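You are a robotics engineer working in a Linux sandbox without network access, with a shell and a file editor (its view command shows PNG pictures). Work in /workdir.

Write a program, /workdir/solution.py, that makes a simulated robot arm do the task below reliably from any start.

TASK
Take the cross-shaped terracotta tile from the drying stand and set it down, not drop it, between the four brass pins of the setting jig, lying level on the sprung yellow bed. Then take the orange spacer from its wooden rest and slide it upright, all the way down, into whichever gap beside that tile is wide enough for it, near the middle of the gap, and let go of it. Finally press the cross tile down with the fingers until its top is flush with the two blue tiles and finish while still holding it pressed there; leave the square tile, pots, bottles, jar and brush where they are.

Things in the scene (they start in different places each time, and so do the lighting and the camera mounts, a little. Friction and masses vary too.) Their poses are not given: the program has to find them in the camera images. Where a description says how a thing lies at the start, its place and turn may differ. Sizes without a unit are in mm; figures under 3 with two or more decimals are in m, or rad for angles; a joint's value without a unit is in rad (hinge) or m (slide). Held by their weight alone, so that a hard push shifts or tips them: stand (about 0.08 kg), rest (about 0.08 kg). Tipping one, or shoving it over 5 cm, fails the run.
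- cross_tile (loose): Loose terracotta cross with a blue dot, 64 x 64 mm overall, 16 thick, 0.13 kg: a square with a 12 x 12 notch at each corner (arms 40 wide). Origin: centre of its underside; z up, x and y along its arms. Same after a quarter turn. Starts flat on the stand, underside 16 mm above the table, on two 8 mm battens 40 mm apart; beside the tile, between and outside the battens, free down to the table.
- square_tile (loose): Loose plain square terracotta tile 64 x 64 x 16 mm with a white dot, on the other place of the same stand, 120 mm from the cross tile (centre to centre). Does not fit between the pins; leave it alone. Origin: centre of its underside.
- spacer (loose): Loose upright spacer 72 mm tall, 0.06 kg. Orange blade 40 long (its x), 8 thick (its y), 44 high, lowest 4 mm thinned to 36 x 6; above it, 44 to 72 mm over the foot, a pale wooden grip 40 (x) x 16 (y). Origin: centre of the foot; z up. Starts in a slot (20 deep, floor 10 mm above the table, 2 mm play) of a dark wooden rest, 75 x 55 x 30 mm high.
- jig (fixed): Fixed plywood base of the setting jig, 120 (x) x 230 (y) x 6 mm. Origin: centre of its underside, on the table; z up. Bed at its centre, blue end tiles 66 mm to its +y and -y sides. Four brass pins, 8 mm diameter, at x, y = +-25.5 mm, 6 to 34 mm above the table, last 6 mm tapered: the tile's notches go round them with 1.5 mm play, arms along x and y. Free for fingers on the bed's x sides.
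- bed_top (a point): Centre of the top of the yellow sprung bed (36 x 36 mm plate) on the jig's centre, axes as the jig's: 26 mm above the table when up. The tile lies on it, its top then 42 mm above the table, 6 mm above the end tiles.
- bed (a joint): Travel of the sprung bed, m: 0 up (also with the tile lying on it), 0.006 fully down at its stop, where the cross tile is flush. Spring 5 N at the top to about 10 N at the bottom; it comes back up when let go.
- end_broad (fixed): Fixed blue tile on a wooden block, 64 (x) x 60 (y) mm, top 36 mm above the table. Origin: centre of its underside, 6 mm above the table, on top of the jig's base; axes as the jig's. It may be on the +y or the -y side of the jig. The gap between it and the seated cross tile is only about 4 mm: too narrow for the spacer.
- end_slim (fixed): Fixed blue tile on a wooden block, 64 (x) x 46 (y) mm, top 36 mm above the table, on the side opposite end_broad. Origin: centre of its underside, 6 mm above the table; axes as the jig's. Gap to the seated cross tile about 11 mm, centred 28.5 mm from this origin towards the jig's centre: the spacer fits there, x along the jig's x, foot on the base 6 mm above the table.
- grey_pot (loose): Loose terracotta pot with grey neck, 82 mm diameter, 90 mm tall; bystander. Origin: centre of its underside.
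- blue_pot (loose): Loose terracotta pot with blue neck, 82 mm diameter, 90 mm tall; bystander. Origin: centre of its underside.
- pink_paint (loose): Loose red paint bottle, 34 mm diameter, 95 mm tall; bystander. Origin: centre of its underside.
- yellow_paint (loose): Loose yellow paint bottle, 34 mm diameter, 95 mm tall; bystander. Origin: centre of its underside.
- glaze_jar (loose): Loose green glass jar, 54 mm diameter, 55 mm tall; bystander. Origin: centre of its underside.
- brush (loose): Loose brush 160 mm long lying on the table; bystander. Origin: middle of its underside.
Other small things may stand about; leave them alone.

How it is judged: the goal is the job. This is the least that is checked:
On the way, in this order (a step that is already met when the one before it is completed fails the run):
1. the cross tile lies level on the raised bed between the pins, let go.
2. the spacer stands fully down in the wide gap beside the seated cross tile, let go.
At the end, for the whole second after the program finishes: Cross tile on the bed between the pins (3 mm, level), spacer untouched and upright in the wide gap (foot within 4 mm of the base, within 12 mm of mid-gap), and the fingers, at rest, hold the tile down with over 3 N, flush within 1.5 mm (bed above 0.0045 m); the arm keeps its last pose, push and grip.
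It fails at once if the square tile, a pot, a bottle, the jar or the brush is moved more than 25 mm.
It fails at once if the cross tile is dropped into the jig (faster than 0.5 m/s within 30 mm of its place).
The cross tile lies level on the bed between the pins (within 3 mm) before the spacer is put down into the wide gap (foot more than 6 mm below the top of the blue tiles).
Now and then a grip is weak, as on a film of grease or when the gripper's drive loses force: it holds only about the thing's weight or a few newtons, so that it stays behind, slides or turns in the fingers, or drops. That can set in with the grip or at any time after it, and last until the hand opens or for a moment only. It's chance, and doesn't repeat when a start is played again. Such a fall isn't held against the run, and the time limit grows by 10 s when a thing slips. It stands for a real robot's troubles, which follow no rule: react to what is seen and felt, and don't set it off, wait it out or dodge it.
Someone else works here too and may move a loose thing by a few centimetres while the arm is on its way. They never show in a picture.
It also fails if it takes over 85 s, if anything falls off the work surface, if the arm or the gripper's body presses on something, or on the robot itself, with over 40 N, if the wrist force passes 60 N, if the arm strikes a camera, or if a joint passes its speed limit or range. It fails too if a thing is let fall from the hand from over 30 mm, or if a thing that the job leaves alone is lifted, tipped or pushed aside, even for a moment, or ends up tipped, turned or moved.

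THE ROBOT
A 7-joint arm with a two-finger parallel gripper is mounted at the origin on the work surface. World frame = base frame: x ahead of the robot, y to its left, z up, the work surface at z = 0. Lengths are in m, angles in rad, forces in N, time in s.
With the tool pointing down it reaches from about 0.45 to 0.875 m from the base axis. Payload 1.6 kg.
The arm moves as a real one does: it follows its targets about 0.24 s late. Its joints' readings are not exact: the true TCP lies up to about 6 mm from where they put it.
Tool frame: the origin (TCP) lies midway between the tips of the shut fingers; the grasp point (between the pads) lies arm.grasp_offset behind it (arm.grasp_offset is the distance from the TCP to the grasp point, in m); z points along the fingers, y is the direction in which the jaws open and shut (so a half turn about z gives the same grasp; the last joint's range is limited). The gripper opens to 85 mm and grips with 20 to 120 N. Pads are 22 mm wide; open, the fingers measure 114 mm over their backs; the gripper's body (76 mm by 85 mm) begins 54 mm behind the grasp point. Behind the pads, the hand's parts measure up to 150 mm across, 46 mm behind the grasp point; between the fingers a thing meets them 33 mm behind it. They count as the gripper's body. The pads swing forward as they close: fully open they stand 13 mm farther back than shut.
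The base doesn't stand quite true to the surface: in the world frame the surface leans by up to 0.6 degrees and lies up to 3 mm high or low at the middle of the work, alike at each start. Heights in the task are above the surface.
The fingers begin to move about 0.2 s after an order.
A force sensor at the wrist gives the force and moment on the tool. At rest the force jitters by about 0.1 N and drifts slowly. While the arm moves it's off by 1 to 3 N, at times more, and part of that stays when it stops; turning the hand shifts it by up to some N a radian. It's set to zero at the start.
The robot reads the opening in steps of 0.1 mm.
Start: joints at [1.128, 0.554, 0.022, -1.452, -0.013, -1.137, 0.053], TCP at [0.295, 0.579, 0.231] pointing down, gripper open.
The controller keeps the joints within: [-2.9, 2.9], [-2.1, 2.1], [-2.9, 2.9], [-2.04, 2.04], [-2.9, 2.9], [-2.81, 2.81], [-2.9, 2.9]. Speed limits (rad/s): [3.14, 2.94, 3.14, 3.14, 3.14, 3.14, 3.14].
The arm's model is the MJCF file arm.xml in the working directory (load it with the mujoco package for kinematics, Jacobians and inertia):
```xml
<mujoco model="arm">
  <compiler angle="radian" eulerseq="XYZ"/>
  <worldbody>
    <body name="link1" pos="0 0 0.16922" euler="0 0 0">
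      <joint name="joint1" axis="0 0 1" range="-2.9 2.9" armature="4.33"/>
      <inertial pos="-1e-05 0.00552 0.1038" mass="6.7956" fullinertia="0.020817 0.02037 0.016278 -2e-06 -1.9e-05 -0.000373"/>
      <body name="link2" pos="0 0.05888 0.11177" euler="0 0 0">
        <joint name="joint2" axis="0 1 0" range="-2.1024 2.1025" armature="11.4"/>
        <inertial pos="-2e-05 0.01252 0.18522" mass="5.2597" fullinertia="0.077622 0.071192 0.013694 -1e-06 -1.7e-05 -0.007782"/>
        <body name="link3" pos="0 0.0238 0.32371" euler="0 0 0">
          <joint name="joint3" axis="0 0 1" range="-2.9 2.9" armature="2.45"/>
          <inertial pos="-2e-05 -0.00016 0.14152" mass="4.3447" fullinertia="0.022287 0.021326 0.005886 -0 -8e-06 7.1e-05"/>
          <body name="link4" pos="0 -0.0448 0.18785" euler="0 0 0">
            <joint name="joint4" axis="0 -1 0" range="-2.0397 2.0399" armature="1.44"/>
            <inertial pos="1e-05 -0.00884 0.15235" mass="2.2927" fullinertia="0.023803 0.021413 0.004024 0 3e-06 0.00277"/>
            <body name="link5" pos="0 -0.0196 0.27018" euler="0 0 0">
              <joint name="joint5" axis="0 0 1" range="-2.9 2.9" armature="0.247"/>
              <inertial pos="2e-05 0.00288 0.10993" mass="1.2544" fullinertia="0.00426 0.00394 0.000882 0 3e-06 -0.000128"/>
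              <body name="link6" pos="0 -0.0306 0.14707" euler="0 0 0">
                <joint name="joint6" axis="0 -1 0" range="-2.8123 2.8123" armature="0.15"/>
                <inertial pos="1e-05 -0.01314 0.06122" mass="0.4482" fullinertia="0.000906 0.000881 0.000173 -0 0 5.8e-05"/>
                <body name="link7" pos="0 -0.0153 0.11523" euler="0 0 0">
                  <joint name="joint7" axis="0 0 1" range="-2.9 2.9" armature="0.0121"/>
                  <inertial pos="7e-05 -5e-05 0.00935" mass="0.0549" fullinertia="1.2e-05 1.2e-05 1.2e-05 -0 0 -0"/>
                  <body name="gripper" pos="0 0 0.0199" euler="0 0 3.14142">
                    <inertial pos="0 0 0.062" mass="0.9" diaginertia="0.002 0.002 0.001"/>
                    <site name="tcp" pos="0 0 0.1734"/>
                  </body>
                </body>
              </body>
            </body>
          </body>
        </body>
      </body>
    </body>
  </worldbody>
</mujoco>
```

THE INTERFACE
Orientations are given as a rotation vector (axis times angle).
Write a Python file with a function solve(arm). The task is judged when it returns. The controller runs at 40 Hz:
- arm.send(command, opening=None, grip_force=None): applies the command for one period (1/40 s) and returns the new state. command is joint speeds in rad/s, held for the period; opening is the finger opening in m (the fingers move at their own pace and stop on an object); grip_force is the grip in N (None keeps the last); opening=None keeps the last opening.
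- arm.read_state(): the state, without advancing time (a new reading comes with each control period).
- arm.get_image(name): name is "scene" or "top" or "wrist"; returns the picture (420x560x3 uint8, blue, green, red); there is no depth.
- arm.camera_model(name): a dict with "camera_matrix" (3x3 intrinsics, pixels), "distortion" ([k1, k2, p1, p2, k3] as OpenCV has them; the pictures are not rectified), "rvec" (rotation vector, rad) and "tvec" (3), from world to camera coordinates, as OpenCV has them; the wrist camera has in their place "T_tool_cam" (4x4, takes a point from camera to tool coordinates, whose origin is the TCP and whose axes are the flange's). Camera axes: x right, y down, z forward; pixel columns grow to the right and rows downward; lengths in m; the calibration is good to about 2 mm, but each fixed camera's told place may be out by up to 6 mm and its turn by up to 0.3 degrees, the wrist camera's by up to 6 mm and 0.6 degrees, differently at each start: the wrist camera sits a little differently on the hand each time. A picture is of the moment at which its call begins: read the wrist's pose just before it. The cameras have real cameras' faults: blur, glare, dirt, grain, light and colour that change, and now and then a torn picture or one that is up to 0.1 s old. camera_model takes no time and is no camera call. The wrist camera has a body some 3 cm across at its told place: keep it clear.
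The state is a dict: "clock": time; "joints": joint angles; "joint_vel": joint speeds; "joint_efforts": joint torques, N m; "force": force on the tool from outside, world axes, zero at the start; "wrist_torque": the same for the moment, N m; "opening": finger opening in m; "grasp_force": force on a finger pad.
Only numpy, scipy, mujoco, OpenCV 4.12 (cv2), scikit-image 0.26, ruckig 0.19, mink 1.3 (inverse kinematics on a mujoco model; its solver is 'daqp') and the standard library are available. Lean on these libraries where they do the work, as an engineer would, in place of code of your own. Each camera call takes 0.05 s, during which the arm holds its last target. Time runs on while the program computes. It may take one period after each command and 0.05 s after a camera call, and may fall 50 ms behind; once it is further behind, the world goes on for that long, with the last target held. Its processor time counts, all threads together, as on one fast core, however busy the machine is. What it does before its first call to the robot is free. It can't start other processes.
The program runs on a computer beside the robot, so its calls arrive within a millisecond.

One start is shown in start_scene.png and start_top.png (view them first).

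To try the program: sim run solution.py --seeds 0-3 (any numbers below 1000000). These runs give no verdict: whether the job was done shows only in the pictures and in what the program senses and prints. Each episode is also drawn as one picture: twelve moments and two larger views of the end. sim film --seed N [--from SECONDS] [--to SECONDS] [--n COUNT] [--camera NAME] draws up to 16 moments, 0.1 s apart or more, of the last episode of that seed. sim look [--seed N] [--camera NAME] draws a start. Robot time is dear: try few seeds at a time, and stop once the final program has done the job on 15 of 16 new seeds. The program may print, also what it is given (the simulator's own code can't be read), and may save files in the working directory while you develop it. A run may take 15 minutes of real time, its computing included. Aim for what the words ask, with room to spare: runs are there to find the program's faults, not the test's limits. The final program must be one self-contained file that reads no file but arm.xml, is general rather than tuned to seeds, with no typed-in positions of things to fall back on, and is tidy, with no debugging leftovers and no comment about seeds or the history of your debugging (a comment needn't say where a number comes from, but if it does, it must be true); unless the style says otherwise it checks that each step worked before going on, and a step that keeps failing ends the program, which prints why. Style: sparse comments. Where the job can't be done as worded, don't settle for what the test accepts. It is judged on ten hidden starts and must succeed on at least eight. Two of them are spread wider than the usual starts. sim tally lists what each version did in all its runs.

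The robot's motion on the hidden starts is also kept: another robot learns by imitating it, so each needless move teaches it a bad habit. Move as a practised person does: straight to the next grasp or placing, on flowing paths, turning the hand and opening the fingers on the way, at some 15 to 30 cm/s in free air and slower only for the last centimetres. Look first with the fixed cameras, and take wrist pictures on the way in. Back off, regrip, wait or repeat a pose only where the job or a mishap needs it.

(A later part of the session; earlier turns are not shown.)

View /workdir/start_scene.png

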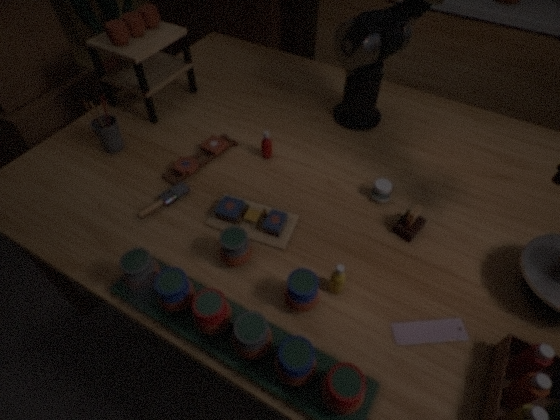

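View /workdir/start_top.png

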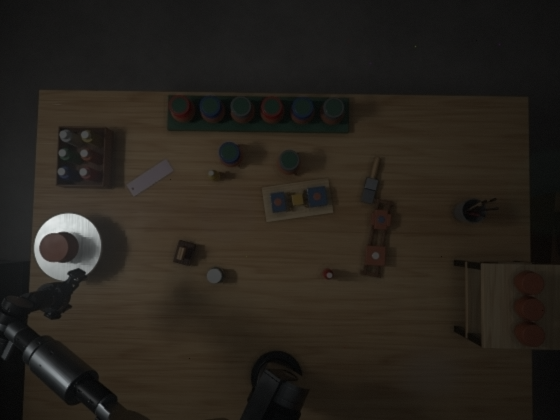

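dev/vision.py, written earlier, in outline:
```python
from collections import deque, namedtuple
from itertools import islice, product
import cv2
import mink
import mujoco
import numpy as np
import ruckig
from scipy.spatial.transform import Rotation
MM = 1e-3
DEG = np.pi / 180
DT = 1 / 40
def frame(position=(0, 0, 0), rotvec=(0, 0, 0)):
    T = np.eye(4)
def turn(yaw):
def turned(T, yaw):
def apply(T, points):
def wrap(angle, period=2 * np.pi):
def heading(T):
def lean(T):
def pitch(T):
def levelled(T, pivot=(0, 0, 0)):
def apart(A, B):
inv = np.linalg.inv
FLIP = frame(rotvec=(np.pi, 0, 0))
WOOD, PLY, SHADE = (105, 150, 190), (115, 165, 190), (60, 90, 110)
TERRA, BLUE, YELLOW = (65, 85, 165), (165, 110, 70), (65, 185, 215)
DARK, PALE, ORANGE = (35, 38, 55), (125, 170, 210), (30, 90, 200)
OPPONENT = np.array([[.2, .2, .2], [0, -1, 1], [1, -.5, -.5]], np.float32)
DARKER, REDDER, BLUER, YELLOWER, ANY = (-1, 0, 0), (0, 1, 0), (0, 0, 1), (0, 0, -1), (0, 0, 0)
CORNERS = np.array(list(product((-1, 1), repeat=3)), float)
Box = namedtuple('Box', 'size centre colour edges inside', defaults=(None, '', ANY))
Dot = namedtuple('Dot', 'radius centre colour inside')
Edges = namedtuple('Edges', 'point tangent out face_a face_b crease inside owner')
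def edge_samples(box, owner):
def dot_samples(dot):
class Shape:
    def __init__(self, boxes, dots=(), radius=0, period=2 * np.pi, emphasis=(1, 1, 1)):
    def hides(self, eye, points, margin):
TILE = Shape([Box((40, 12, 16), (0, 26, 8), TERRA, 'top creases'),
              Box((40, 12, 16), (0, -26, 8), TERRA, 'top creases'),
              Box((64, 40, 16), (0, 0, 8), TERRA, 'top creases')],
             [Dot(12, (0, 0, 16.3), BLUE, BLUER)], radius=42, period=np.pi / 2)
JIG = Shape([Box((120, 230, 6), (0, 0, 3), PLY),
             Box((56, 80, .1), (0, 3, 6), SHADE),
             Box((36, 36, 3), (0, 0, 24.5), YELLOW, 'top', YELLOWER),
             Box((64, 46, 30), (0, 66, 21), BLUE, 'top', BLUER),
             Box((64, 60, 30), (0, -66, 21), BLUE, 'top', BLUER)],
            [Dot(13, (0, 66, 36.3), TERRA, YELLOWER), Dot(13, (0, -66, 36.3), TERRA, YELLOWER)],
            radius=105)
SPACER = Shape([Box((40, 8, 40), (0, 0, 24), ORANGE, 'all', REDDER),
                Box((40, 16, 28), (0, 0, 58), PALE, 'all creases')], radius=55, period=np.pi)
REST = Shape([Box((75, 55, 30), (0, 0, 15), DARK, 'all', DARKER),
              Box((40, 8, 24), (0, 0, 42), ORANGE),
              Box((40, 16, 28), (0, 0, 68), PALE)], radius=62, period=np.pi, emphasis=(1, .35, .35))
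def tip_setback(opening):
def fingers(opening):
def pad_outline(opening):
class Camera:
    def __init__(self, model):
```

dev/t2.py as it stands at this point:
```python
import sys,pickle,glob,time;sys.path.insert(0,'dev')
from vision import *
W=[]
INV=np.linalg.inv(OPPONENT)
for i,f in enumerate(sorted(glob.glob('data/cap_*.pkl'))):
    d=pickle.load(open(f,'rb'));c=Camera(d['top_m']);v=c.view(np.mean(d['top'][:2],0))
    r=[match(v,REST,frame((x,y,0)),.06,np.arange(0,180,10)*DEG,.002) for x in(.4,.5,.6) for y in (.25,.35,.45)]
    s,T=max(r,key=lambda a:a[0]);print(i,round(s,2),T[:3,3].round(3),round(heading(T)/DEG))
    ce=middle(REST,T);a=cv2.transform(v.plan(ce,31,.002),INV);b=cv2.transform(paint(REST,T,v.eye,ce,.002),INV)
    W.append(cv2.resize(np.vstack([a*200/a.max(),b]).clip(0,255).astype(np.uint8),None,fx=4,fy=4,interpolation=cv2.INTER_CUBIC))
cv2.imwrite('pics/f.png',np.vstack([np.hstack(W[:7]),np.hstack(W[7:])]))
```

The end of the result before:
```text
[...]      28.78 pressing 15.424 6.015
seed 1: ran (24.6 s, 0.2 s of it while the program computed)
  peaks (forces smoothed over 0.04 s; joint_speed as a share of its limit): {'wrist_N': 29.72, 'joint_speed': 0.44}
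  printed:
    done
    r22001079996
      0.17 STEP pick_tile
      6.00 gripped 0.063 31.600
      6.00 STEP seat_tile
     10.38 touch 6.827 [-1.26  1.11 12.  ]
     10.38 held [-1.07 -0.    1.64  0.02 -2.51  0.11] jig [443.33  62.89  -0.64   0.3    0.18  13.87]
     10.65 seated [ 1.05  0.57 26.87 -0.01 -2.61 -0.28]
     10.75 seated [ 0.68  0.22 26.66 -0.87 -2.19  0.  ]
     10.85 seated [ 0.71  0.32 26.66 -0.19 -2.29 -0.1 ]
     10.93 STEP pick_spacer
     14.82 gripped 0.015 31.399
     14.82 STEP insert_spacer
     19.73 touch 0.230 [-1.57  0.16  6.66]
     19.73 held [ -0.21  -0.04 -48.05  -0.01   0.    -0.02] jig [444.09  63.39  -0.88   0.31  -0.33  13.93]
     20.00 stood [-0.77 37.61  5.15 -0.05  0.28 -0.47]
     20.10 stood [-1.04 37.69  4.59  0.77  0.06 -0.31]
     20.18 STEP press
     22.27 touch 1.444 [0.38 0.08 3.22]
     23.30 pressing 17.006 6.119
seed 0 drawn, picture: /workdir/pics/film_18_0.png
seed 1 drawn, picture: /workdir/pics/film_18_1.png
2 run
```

```bash
cd /workdir; cat > dev/ov.py <<'E'
import sys,pickle;sys.path.insert(0,'dev')
from vision import *
d=pickle.load(open('data/%s.pkl'%sys.argv[1],'rb'));t0,t1=map(float,sys.argv[2:4]);n=int(sys.argv[4]) if len(sys.argv)>4 else 6
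c=Camera(d['m']);P=d['pics'];I=[i for i,p in enumerate(P) if t0<=p['t']<=t1];I=[I[k] for k in np.unique(np.linspace(0,len(I)-1,n).round().astype(int))]
W=[];z=1.5 if n<=6 else 1
for i in I:
    p=P[i];nx=P[min(i+1,len(P)-1)];c.mount=p['mount'];v=c.view(p['im'],p['hand'])
    u=cv2.remap(p['im'],*c.maps,cv2.INTER_LINEAR);u=cv2.resize((255*(u/u.max())**.8).astype(np.uint8),None,fx=z,fy=z,interpolation=cv2.INTER_CUBIC)
    scr=[(fingers(p['op']),p['hand'])];po=dict(nx['poses'])
    if p['held'] is not None: po['tile' if p['op']>.05 else 'spacer']=p['hand']@(nx['held'] if nx['held'] is not None else p['held'])
    for sh,k,col in((JIG,'jig',(0,255,0)),(TILE,'tile',(255,255,0)),(REST,'rest',(0,255,0)),(SPACER,'spacer',(255,0,255))):
        for q in v.project(apply(po[k],visible_edges(v,sh,po[k],scr).point)): cv2.circle(u,tuple(((q+.5)*z-.5).round().astype(int)),1,col,-1)
    cv2.putText(u,'%.2f'%p['t'],(5,20),0,.7,(255,255,255),2);W.append(u)
k=2 if n<=6 else 3
while len(W)%k:W.append(W[0]*0)
cv2.imwrite('pics/f.png',np.vstack([np.hstack(W[i:i+k]) for i in range(0,len(W),k)]))
E
cat > dev/tr.py <<'E'
import sys,pickle;sys.path.insert(0,'dev')
from vision import *
np.set_printoptions(precision=2,suppress=True,linewidth=200)
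d=pickle.load(open('data/%s.pkl'%sys.argv[1],'rb'));t0,t1=map(float,sys.argv[2:4]);n=int(sys.argv[4]) if len(sys.argv)>4 else 4
for t,sp,h,s in [x for x in d['trace'] if t0<=x[0]<=t1][::n]: print('%.2f'%t,sp[:3,3]*1e3,h[:3,3]*1e3,'%.1f %.1f'%(heading(h)/DEG,pitch(h)/DEG),s['force'],'%.1f %.1f'%(s['opening']*1e3,s['grasp_force']))
E
cat data/r22015335063.txt | head -150; python dev/tr.py r22015335063 3 15 8; python dev/ov.py r22015335063 11.5 15.1
```

View /workdir/pics/f.png

```text
  0.03 mount 1.0 [ 3.11  0.86 -1.42 -0.09  0.   -0.43]
  0.17 survey jig 0.753 [522.34  11.92   0.     0.     0.   -15.  ]
  0.17 survey cross tile 0.742 [ 335.  -262.5   16.     0.     0.    25. ]
  0.17 survey spacer 0.698 [485.  472.5   0.    0.    0.   20. ]
  0.17 STEP pick_tile
  4.08 match TILE 0.810 [ 337.5 -265.    16.     0.     0.    10. ]
  4.08 see TILE 0.92 [ 333.54 -266.33   11.49    2.04    2.27   10.9 ]
  4.26 see TILE 0.99 [ 333.6  -266.01   11.35    1.52    2.17   11.33]
  4.43 see TILE 0.98 [ 333.52 -266.12   10.42    1.47    1.5    11.74]
  4.61 see TILE 0.96 [ 332.91 -266.19    3.87    1.27    1.47   10.47]
  4.78 see TILE 0.92 [ 334.72 -266.07   13.19   -0.06    0.99   12.38]
  4.96 see TILE 0.93 [ 335.17 -266.04   13.89   -0.15    0.62   12.41]
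  5.13 see TILE 0.92 [ 335.54 -266.05   14.34   -0.24    0.25   12.31]
  5.31 see TILE 0.88 [ 335.29 -265.85   13.85   -0.26    0.19   12.35]
  5.48 see TILE 0.86 [ 335.44 -265.69   18.61   -0.24    0.36   11.25]
  5.66 see TILE 0.98 [ 334.66 -264.65   11.74    0.27    0.69   12.27]
  5.83 see TILE 0.98 [ 334.9  -264.75   11.18   -0.69    0.7    12.59]
  6.01 see TILE 0.99 [ 334.99 -264.64   10.72   -0.8     0.7    12.58]
  6.18 see TILE 0.98 [ 335.01 -264.69   10.48   -1.11    0.73   12.63]
  6.36 see TILE 0.98 [ 334.96 -264.65   10.42   -1.05    0.96   12.56]
  6.53 see TILE 0.99 [ 335.   -264.68   10.6    -0.94    0.76   12.65]
  6.71 see TILE 0.98 [ 334.82 -264.55   10.34   -0.54    0.66   12.6 ]
  6.88 see TILE 0.98 [ 334.7  -264.61   10.47   -0.5     0.85   12.56]
  7.06 see TILE 0.99 [ 334.92 -264.88   11.34   -0.4     0.41   12.61]
  7.23 see TILE 0.93 [ 335.02 -265.25   11.84   -0.78    0.56   14.01]
  7.41 see TILE 0.97 [ 334.66 -265.43   11.54   -0.77    0.65   12.62]
  7.58 see TILE 0.98 [ 334.05 -265.5    10.73   -0.33    1.25   12.42]
  7.76 see TILE 0.97 [ 333.77 -265.71   10.87    0.09    1.6    12.31]
  7.93 see TILE 0.96 [ 334.49 -265.92   12.69    0.14    1.14   12.37]
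  8.11 see TILE 0.91 [ 334.91 -266.06   13.57    0.06    0.99   12.27]
  8.28 see TILE 0.94 [ 335.04 -266.17   13.7    -0.28    0.93   12.36]
  9.28 gripped 0.063 29.620
  9.28 STEP seat_tile
 11.36 see TILE 0.94 [ 1.16 -0.08  2.81  0.04  0.07 -0.17]
 11.36 match JIG 0.570 [517.34  14.42   0.     0.     0.   -15.  ]
 11.36 see JIG 0.6 [518.63  14.85   0.41  -0.03  -0.12 -13.1 ]
 11.53 see TILE 0.88 [ 1.07 -0.06  2.71  0.06 -0.1  -0.14]
 11.53 see JIG 0.83 [518.79  15.24  -1.14  -0.11  -0.27 -13.06]
 11.71 see TILE 0.88 [ 1.03 -0.05  2.68  0.07 -0.3  -0.15]
 11.71 see JIG 0.89 [518.91  15.45  -0.87   0.27  -0.25 -13.03]
 11.88 see TILE 0.89 [ 1.12 -0.07  2.76  0.07 -0.37 -0.17]
 11.88 see JIG 0.82 [518.12  14.93  -1.92   0.5    0.11 -13.08]
 12.06 see TILE 0.9 [ 1.04 -0.06  2.67  0.07 -0.3  -0.14]
 12.06 see JIG 0.93 [518.49  15.5   -4.13   0.57   0.07 -12.99]
 12.23 see TILE 0.87 [ 1.13 -0.05  2.79  0.06 -0.41 -0.12]
 12.23 see JIG 0.81 [517.85  14.68  -1.94   0.65   0.22 -13.04]
 12.41 see TILE 0.85 [ 1.1  -0.07  2.75  0.06 -0.33 -0.15]
 12.41 see JIG 0.79 [517.78  14.6   -1.97   0.69   0.27 -13.04]
 12.58 see TILE 0.87 [ 1.   -0.08  2.63  0.07 -0.27 -0.16]
 12.58 see JIG 0.79 [517.94  14.61  -2.17   0.59   0.2  -13.26]
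 12.76 see TILE 0.87 [ 0.97 -0.07  2.58  0.04 -0.2  -0.16]
 12.76 see JIG 0.79 [517.94  14.59  -1.99   0.66   0.25 -13.18]
 12.93 see TILE 0.91 [ 0.95 -0.08  2.55  0.04 -0.21 -0.2 ]
 12.93 see JIG 0.81 [518.02  14.6   -1.95   0.7    0.23 -13.22]
 13.11 see TILE 0.89 [ 0.93 -0.07  2.52  0.06 -0.19 -0.16]
 13.11 see JIG 0.81 [517.94  14.6   -1.98   0.62   0.26 -13.15]
 13.28 see TILE 0.86 [ 0.99 -0.07  2.63  0.06 -0.25 -0.16]
 13.28 see JIG 0.8 [517.98  14.61  -1.96   0.6    0.25 -13.14]
 13.46 see TILE 0.86 [ 0.93 -0.05  2.57  0.07 -0.19 -0.15]
 13.46 see JIG 0.8 [517.98  14.62  -1.9    0.63   0.26 -13.14]
 13.63 see TILE 0.87 [ 0.92 -0.06  2.53  0.06 -0.18 -0.16]
 13.63 see JIG 0.79 [518.    14.63  -1.88   0.56   0.22 -13.11]
 13.81 see TILE 0.88 [ 0.9  -0.08  2.5   0.05 -0.16 -0.18]
 13.81 see JIG 0.78 [517.9   14.64  -1.94   0.55   0.21 -13.04]
 13.98 see TILE 0.89 [ 0.88 -0.07  2.49  0.05 -0.18 -0.18]
 13.98 see JIG 0.79 [517.94  14.66  -1.91   0.53   0.21 -13.06]
 14.23 see TILE 0.86 [ 0.92 -0.06  2.52  0.06 -0.22 -0.13]
 14.23 see JIG 0.89 [518.56  15.14  -0.93   0.52   0.07 -12.95]
 14.48 see TILE 0.87 [ 0.97 -0.05  2.59  0.07 -0.25 -0.11]
 14.48 see JIG 0.85 [518.6   15.13  -1.53   0.48   0.03 -12.88]
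 14.58 touch 8.157 [-0.38  0.71  5.95]
 14.58 held [ 0.92 -0.06  2.52  0.06 -0.22 -0.13] jig [518.56  15.13  -1.53   0.52   0.07 -12.95]
 14.86 match TILE 0.650 [523.03  14.14  32.16   0.     0.   -12.99]
 14.86 see TILE 0.69 [520.57  13.54  28.01   0.7   -2.71 -14.11]
 14.86 see JIG 0.87 [518.6   15.1   -1.1    0.39  -0.02 -12.9 ]
 14.86 seated [ 2.27 -0.86 29.12  0.22 -2.75 -1.19]
 14.96 see TILE 0.87 [518.06  14.17  25.38   0.05  -0.2  -12.89]
 14.96 see JIG 0.83 [518.82  15.01  -1.2    0.44  -0.2  -12.94]
 14.96 seated [-0.32 -0.82 26.59 -0.4  -0.18  0.  ]
 15.06 see TILE 0.91 [518.13  14.28  25.41   0.23  -0.18 -13.1 ]
 15.06 see JIG 0.86 [518.72  15.04  -1.14   0.55  -0.09 -13.  ]
 15.06 seated [-0.34 -0.78 26.56 -0.22 -0.11 -0.16]
 15.13 STEP pick_spacer
 17.36 match REST 0.530 [477.5 475.    0.    0.    0.   20. ]
 17.36 see REST 0.88 [476.04 473.04   1.8   -0.     0.03  19.4 ]
 17.36 see SPACER 0.54 [476.56 473.29  11.58   0.98  -0.53  21.7 ]
 17.53 see REST 0.89 [476.23 473.48   2.85  -0.04  -0.06  19.75]
 17.53 see SPACER 0.58 [476.22 472.83  12.68  -0.73   0.15  18.79]
 17.71 see REST 0.91 [476.34 473.73   3.23   0.14   0.01  19.68]
 17.71 see SPACER 0.8 [476.49 473.84  12.95   0.67  -0.01  19.56]
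 17.88 see REST 0.86 [475.58 473.58  -0.79  -0.16  -0.05  19.64]
 17.88 see SPACER 0.77 [475.82 473.64   9.66   0.53   0.4   19.56]
 18.06 see REST 0.93 [476.45 473.51   3.13   0.13  -0.03  19.6 ]
 18.06 see SPACER 0.77 [476.5  473.53  13.27   0.82   0.22  19.81]
 18.23 see REST 0.93 [476.46 473.56   3.31   0.12  -0.02  19.56]
 18.23 see SPACER 0.79 [476.58 473.61  13.17   0.78   0.09  19.86]
 19.46 gripped 0.015 31.690
 19.46 STEP insert_spacer
 21.68 see SPACER 0.8 [ -1.08   0.   -49.8    0.07  -0.06  -0.01]
 21.68 match JIG 0.750 [518.72  15.04  -1.14   0.     0.   -12.93]
 21.68 see JIG 1.0 [518.55  14.83  -4.03   0.2   -0.37 -13.03]
 21.68 tile in jig 0.7749741 [-0.41 -0.   27.41 -0.63 -0.34  0.46]
 21.86 see SPACER 0.85 [ -1.7   -0.11 -50.65  -0.02   0.21  -0.01]
 21.86 see JIG 1.0 [518.82  15.33  -2.89   0.14  -0.36 -12.92]
 21.86 tile in jig 0.87893975 [ 0.1   0.12 28.41 -0.96 -0.9   0.75]
 22.03 see SPACER 0.79 [ -2.16  -0.15 -52.55   0.06  -0.11  -0.  ]
 22.03 see JIG 0.92 [518.94  15.44  -2.56  -0.02  -0.33 -12.85]
 22.03 tile in jig 0.9807692 [-1.57 -1.06 24.56 -0.67  0.5   0.27]
 22.21 see SPACER 0.69 [ -2.37  -0.   -51.78   0.17   0.29   0.01]
 22.21 see JIG 0.94 [519.04  15.31  -2.22  -0.03  -0.38 -12.77]
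 22.21 tile in jig 0.9368421 [-1.02 -0.7  25.83 -0.55  0.45  0.17]
 22.38 see SPACER 0.74 [ -2.99  -0.12 -52.77   0.12   0.39   0.  ]
 22.38 see JIG 0.9 [518.94  15.36  -2.34   0.03  -0.38 -12.77]
 22.38 tile in jig 0.94435185 [ 0.06 -0.16 28.12  0.46  0.4  -0.24]
 25.31 touch -2.605 [ 0.23 -0.09  5.56]
 25.31 held [ -2.37  -0.12 -52.55   0.12   0.29   0.  ] jig [518.94  15.36  -2.34  -0.02  -0.38 -12.77]
 25.58 see SPACER 0.67 [528.74  51.91   6.39   0.74   0.56 -11.86]
 25.58 stood [ 1.54 37.81  8.73  0.76  0.93  0.91]
 25.68 see SPACER 0.57 [528.68  51.35   5.52   1.2    0.16 -11.74]
 25.68 stood [ 1.6  37.25  7.86  1.23  0.54  1.02]
 25.76 STEP press
 27.76 touch 2.272 [-0.61  1.01  3.21]
 28.78 pressing 15.424 6.0153.01 [509.64 -13.96 130.  ] [522.45  48.76 131.2 ] 41.8 -0.1 [-0.27 -2.38  0.43] 85.0 0.0
3.21 [492.08 -68.49 130.  ] [512.03  -7.54 131.03] 39.6 -0.1 [ 1.12 -1.58 -0.02] 85.0 0.0
3.41 [ 468.22 -120.63  130.  ] [495.28 -62.38 130.97] 37.5 -0.1 [ 0.64 -1.26  0.64] 85.0 0.0
3.61 [ 438.19 -169.56  130.  ] [ 472.57 -115.23  130.94] 35.3 -0.1 [ 1.87 -0.06 -2.27] 85.0 0.0
3.81 [ 402.27 -214.43  130.  ] [ 443.15 -164.69  130.9 ] 33.0 -0.1 [ 2.89 -1.32 -0.73] 85.0 0.0
4.01 [ 364.08 -249.81  129.88] [ 407.85 -210.09  130.86] 30.7 -0.1 [ 2.1   0.   -0.23] 85.0 0.0
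4.26 [ 335.43 -262.48  103.99] [ 362.58 -251.14  128.89] 27.6 -0.1 [ 2.35 -2.74  1.43] 85.0 0.0
4.56 [ 335.25 -263.72   51.61] [ 338.48 -262.81   93.46] 22.0 -0.2 [ 3.14 -0.06 -0.93] 85.0 0.0
4.86 [ 335.06 -263.91   35.04] [ 334.92 -264.71   46.85] 8.1 0.1 [ 3.67 -3.3  -0.75] 85.0 0.0
5.11 [ 334.92 -264.05   34.34] [ 334.95 -265.24   36.25] -6.7 -0.0 [ 2.3  -3.64 -0.81] 85.0 0.0
5.41 [ 334.74 -264.22   80.27] [ 332.28 -266.04   43.54] -22.9 0.2 [ 2.2  -3.59 -2.  ] 85.0 0.0
5.66 [ 334.82 -264.31  126.18] [ 333.45 -265.74   85.61] -32.6 0.0 [ 3.81 -4.81  0.45] 85.0 0.0
5.96 [ 334.93 -264.34  130.  ] [ 334.29 -266.02  124.76] -40.1 -0.3 [ 3.65 -5.7   0.51] 85.0 0.0
6.26 [ 335.   -264.22  130.  ] [ 334.02 -265.82  129.57] -42.9 -0.1 [ 2.78 -6.25 -0.17] 85.0 0.0
6.51 [ 335.08 -264.12  130.  ] [ 334.9  -265.14  130.24] -41.7 -0.1 [ 2.11 -6.33 -0.27] 85.0 0.0
6.81 [ 335.15 -264.03  130.  ] [ 335.47 -264.56  130.25] -35.9 -0.1 [ 3.24 -6.17 -0.31] 85.0 0.0
7.06 [ 335.13 -263.98  130.  ] [ 335.52 -264.5   130.26] -27.8 -0.1 [ 3.04 -5.19  0.25] 85.0 0.0
7.36 [ 335.06 -263.96  125.03] [ 335.55 -264.47  130.28] -14.2 -0.0 [ 3.71 -4.13  0.26] 85.0 0.0
7.66 [ 334.93 -264.14   74.8 ] [ 338.36 -263.56  114.71] -0.8 -0.4 [ 2.62 -3.4   0.51] 85.0 0.0
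7.91 [ 334.53 -264.52   39.67] [ 337.63 -263.42   73.05] 6.8 -0.1 [ 2.67 -0.64  1.06] 85.0 0.0
8.21 [ 333.62 -265.28   32.59] [ 336.13 -263.93   38.91] 11.8 0.1 [ 1.91 -1.57  0.24] 85.0 0.0
8.46 [ 333.5  -266.28   21.65] [ 335.7  -264.89   32.86] 12.6 -0.2 [ 2.59 -1.96  0.58] 85.0 0.0
8.66 [ 333.57 -266.4    10.85] [ 334.94 -266.13   22.98] 12.4 -0.1 [ 2.93 -3.37 -0.64] 85.0 0.0
8.86 [ 333.72 -266.27   10.51] [ 333.6  -266.79   12.84] 12.3 0.1 [ 2.56 -2.08 -0.85] 85.0 0.0
9.06 [ 333.89 -266.18   10.51] [ 334.21 -266.84   11.21] 12.3 -0.0 [ 2.56 -2.22  0.09] 85.0 0.0
9.26 [ 333.89 -266.18   10.51] [ 334.41 -266.68   10.94] 12.3 -0.1 [ 2.63 -2.27  0.1 ] 65.8 0.0
9.46 [ 333.89 -266.18   15.48] [ 334.29 -266.75   11.18] 12.3 -0.1 [ 2.83 -1.36  4.39] 63.2 32.9
9.66 [ 333.89 -266.18   47.11] [ 332.32 -266.94   16.37] 12.1 0.2 [ 3.47 -3.04 -1.86] 63.2 33.3
9.86 [ 334.18 -266.05   90.61] [ 332.16 -266.89   44.3 ] 12.0 0.2 [ 2.03 -2.63 -2.  ] 63.2 33.3
10.06 [ 348.12 -261.43  117.41] [ 334.83 -266.11   84.26] 11.8 -0.1 [ 2.89 -0.61 -1.21] 63.2 33.3
10.26 [ 378.22 -238.93  120.  ] [ 348.28 -261.32  111.73] 9.7 -0.3 [ 1.09 -2.3  -1.82] 63.2 33.3
10.46 [ 412.3  -202.59  120.  ] [ 374.91 -241.77  119.36] 6.5 -0.2 [ 3.14 -2.57 -2.36] 63.2 33.3
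10.66 [ 442.89 -161.42  120.  ] [ 407.31 -208.75  120.71] 3.2 -0.1 [ 4.39 -4.44 -0.58] 63.2 33.3
10.86 [ 469.29 -115.99  120.  ] [ 437.91 -169.03  120.96] -0.1 -0.1 [ 2.41 -4.39 -1.92] 63.2 33.3
11.06 [490.91 -66.74 120.  ] [ 465.05 -124.38  121.02] -3.5 -0.1 [ 4.28 -2.82 -1.23] 63.2 33.3
11.26 [507.11 -18.34 119.99] [487.56 -75.81 121.05] -6.9 -0.1 [ 2.8  -4.66 -0.99] 63.2 33.3
11.51 [521.11  11.24 102.81] [508.36 -19.2  119.87] -11.1 -0.1 [ 3.69 -3.47 -2.76] 63.2 33.3
11.81 [518.35  15.86  54.71] [520.82   9.93  89.1 ] -13.9 -0.1 [ 3.33 -4.21 -0.92] 63.2 33.3
12.06 [519.21  14.27  47.85] [518.89  14.14  57.18] -13.2 0.1 [ 3.34 -3.34 -2.57] 63.2 33.3
12.36 [517.04  16.18  41.9 ] [518.86  15.34  47.25] -12.7 -0.1 [ 3.73 -3.31 -1.85] 63.2 33.3
12.66 [518.16  15.88  43.52] [517.71  15.5   42.99] -13.3 -0.0 [ 3.62 -3.91 -1.22] 63.2 33.3
12.91 [517.4   15.48  42.68] [518.47  15.86  43.09] -14.0 -0.1 [ 3.54 -3.95 -1.46] 63.2 33.3
13.21 [516.86  14.88  42.14] [518.49  16.02  43.02] -13.0 -0.1 [ 3.72 -3.92 -1.31] 63.2 33.3
13.46 [516.6   14.46  42.01] [517.62  15.7   42.46] -12.9 -0.1 [ 3.21 -3.72 -1.33] 63.2 33.3
13.76 [516.56  14.19  42.14] [517.21  15.09  42.19] -12.9 -0.0 [ 3.39 -3.88 -1.44] 63.2 33.3
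14.06 [516.55  14.14  35.33] [517.36  14.5   41.04] -13.0 -0.1 [ 3.36 -3.23 -1.01] 63.2 33.3
14.31 [516.5  14.2  30.5] [517.02  14.23  34.69] -12.9 -0.0 [ 3.27 -3.67 -1.27] 63.2 33.3
14.56 [516.55  14.32  25.5 ] [517.14  14.41  30.11] -12.9 -0.0 [ 3.49 -4.13 -1.29] 63.2 33.3
14.76 [517.05  14.81  29.64] [517.17  14.25  29.45] -12.9 -0.0 [ 0.78  2.92 23.36] 63.2 50.1
```

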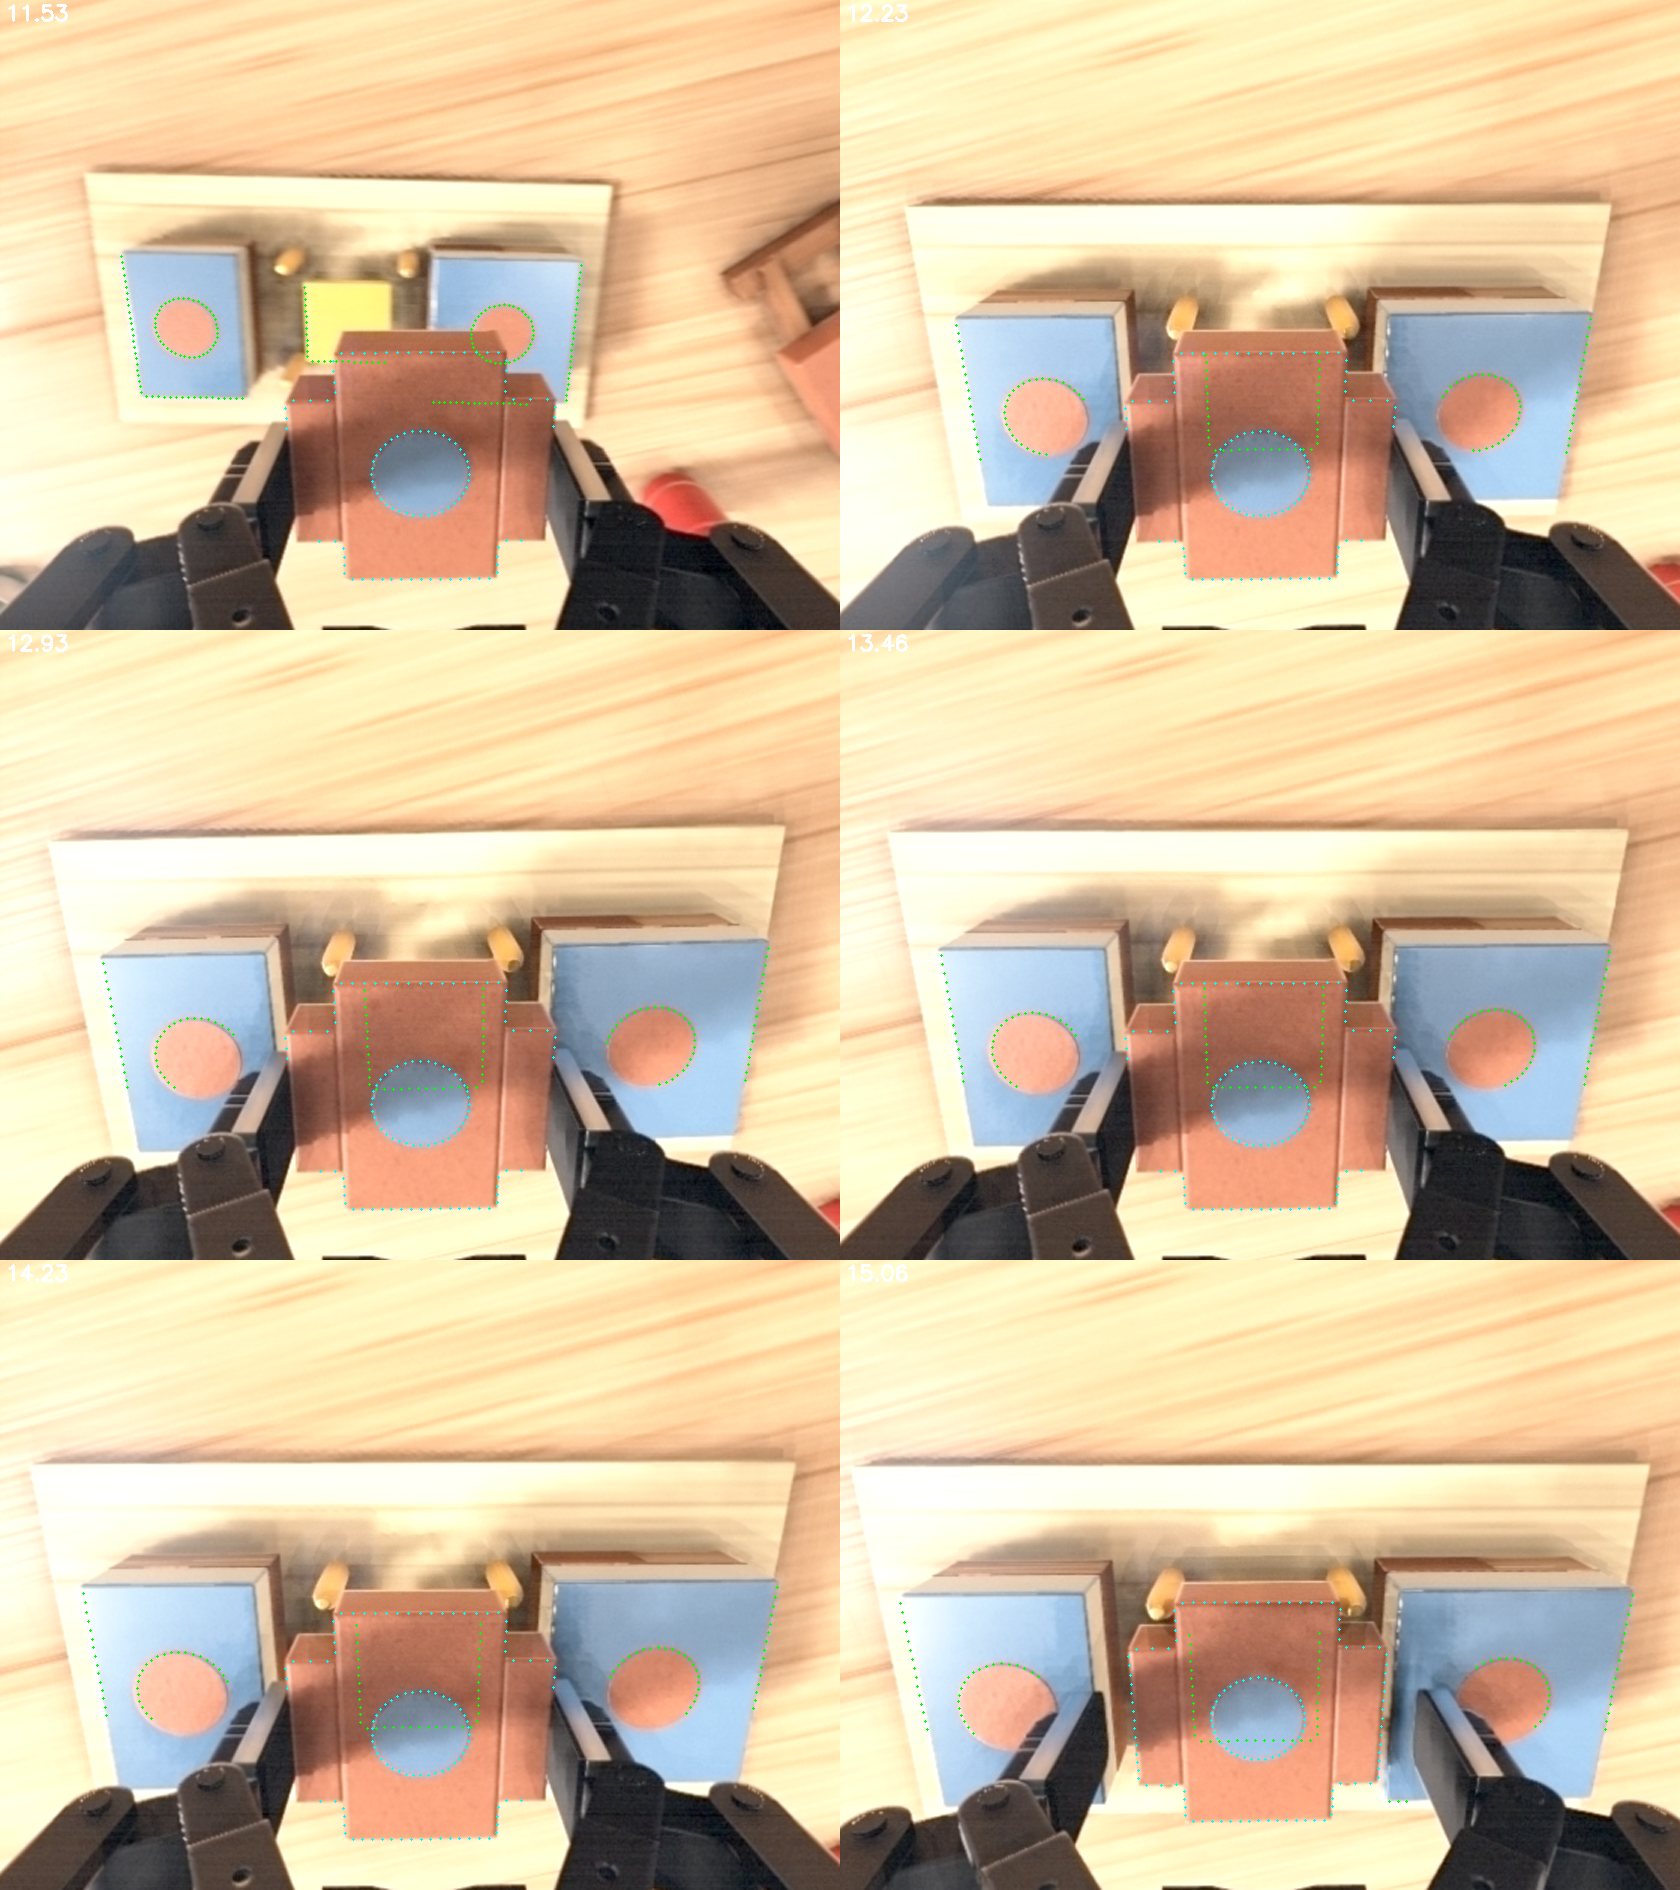

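```bash
cd /workdir; python dev/ov.py r22015335063 18 26; cat > dev/t5.py <<'E'
import sys,pickle,glob,time;sys.path.insert(0,'dev')
from vision import *
W=[];INV=np.linalg.inv(OPPONENT)
for i,f in enumerate(sorted(glob.glob('data/cap_*.pkl'))):
    d=pickle.load(open(f,'rb'));c=Camera(d['top_m']);v=c.view(np.mean(d['top'][:2],0))
    TILE.emphasis=np.eye(3,dtype=np.float32);s,T=survey(v,TILE,frame((0,0,.016)));o=[]
    for em in((1,1,1),(1,.3,.3),(1,0,0),(0,1,0)):
        TILE.emphasis=np.diag(em).astype(np.float32);o.append(round(wrap(heading(match(v,TILE,T,.005,np.arange(0,90,5)*DEG,.0015)[1]),np.pi/2)/DEG))
    r=[fit(v,TILE,turned(T,a*DEG),np.array([.003,.003,.001,.002,.002,.2]),(),None,(2,2,1)) for a in range(0,90,15)]
    print(i,o,[(round(q,2),round(wrap(heading(T),np.pi/2)/DEG)) for q,T in sorted(r,key=lambda a:-a[0])[:3]])
    a=cv2.transform(v.plan(middle(TILE,T),np.array([120,120]),.0005),INV);W.append((a*255/a.max()).clip(0,255).astype(np.uint8)[::-1])
cv2.imwrite('pics/z.png',np.vstack([np.hstack(W[:7]),np.hstack(W[7:])]))
E
python dev/t5.py
```

View /workdir/pics/f.png

View /workdir/pics/z.png

```text
0 [25, 25, 30, 25] [(np.float32(0.9), 30), (np.float32(0.88), 38), (np.float32(0.87), 4)]
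1 [25, 25, 25, 10] [(np.float32(0.94), 12), (np.float32(0.92), 10), (np.float32(0.89), 10)]
2 [10, 15, 20, -5] [(np.float32(0.99), -4), (np.float32(0.99), -3), (np.float32(0.91), 40)]
3 [5, -25, 25, -5] [(np.float32(0.96), -7), (np.float32(0.96), -8), (np.float32(0.95), -7)]
4 [-10, -10, -5, -25] [(np.float32(0.99), -26), (np.float32(0.99), -27), (np.float32(0.98), -25)]
5 [10, 15, 0, -5] [(np.float32(1.0), -2), (np.float32(0.98), -1), (np.float32(0.97), 0)]
6 [-5, -35, -25, -20] [(np.float32(0.98), -18), (np.float32(0.98), -18), (np.float32(0.95), 22)]
7 [5, 10, 15, -10] [(np.float32(0.99), -9), (np.float32(0.99), -9), (np.float32(0.98), -10)]
8 [5, 5, 20, 15] [(np.float32(1.0), 18), (np.float32(1.0), 17), (np.float32(0.98), 19)]
9 [0, 0, -5, 15] [(np.float32(0.94), 14), (np.float32(0.9), 12), (np.float32(0.88), 16)]
10 [5, 5, -10, -10] [(np.float32(0.99), -10), (np.float32(0.99), -11), (np.float32(0.92), 39)]
11 [-20, 0, 0, 25] [(np.float32(0.95), 27), (np.float32(0.95), 27), (np.float32(0.83), -18)]
12 [5, 5, 15, 15] [(np.float32(1.0), 18), (np.float32(0.91), -34), (np.float32(0.88), -30)]
13 [-25, -25, -30, -5] [(np.float32(0.99), -6), (np.float32(0.98), -6), (np.float32(0.94), 31)]
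```

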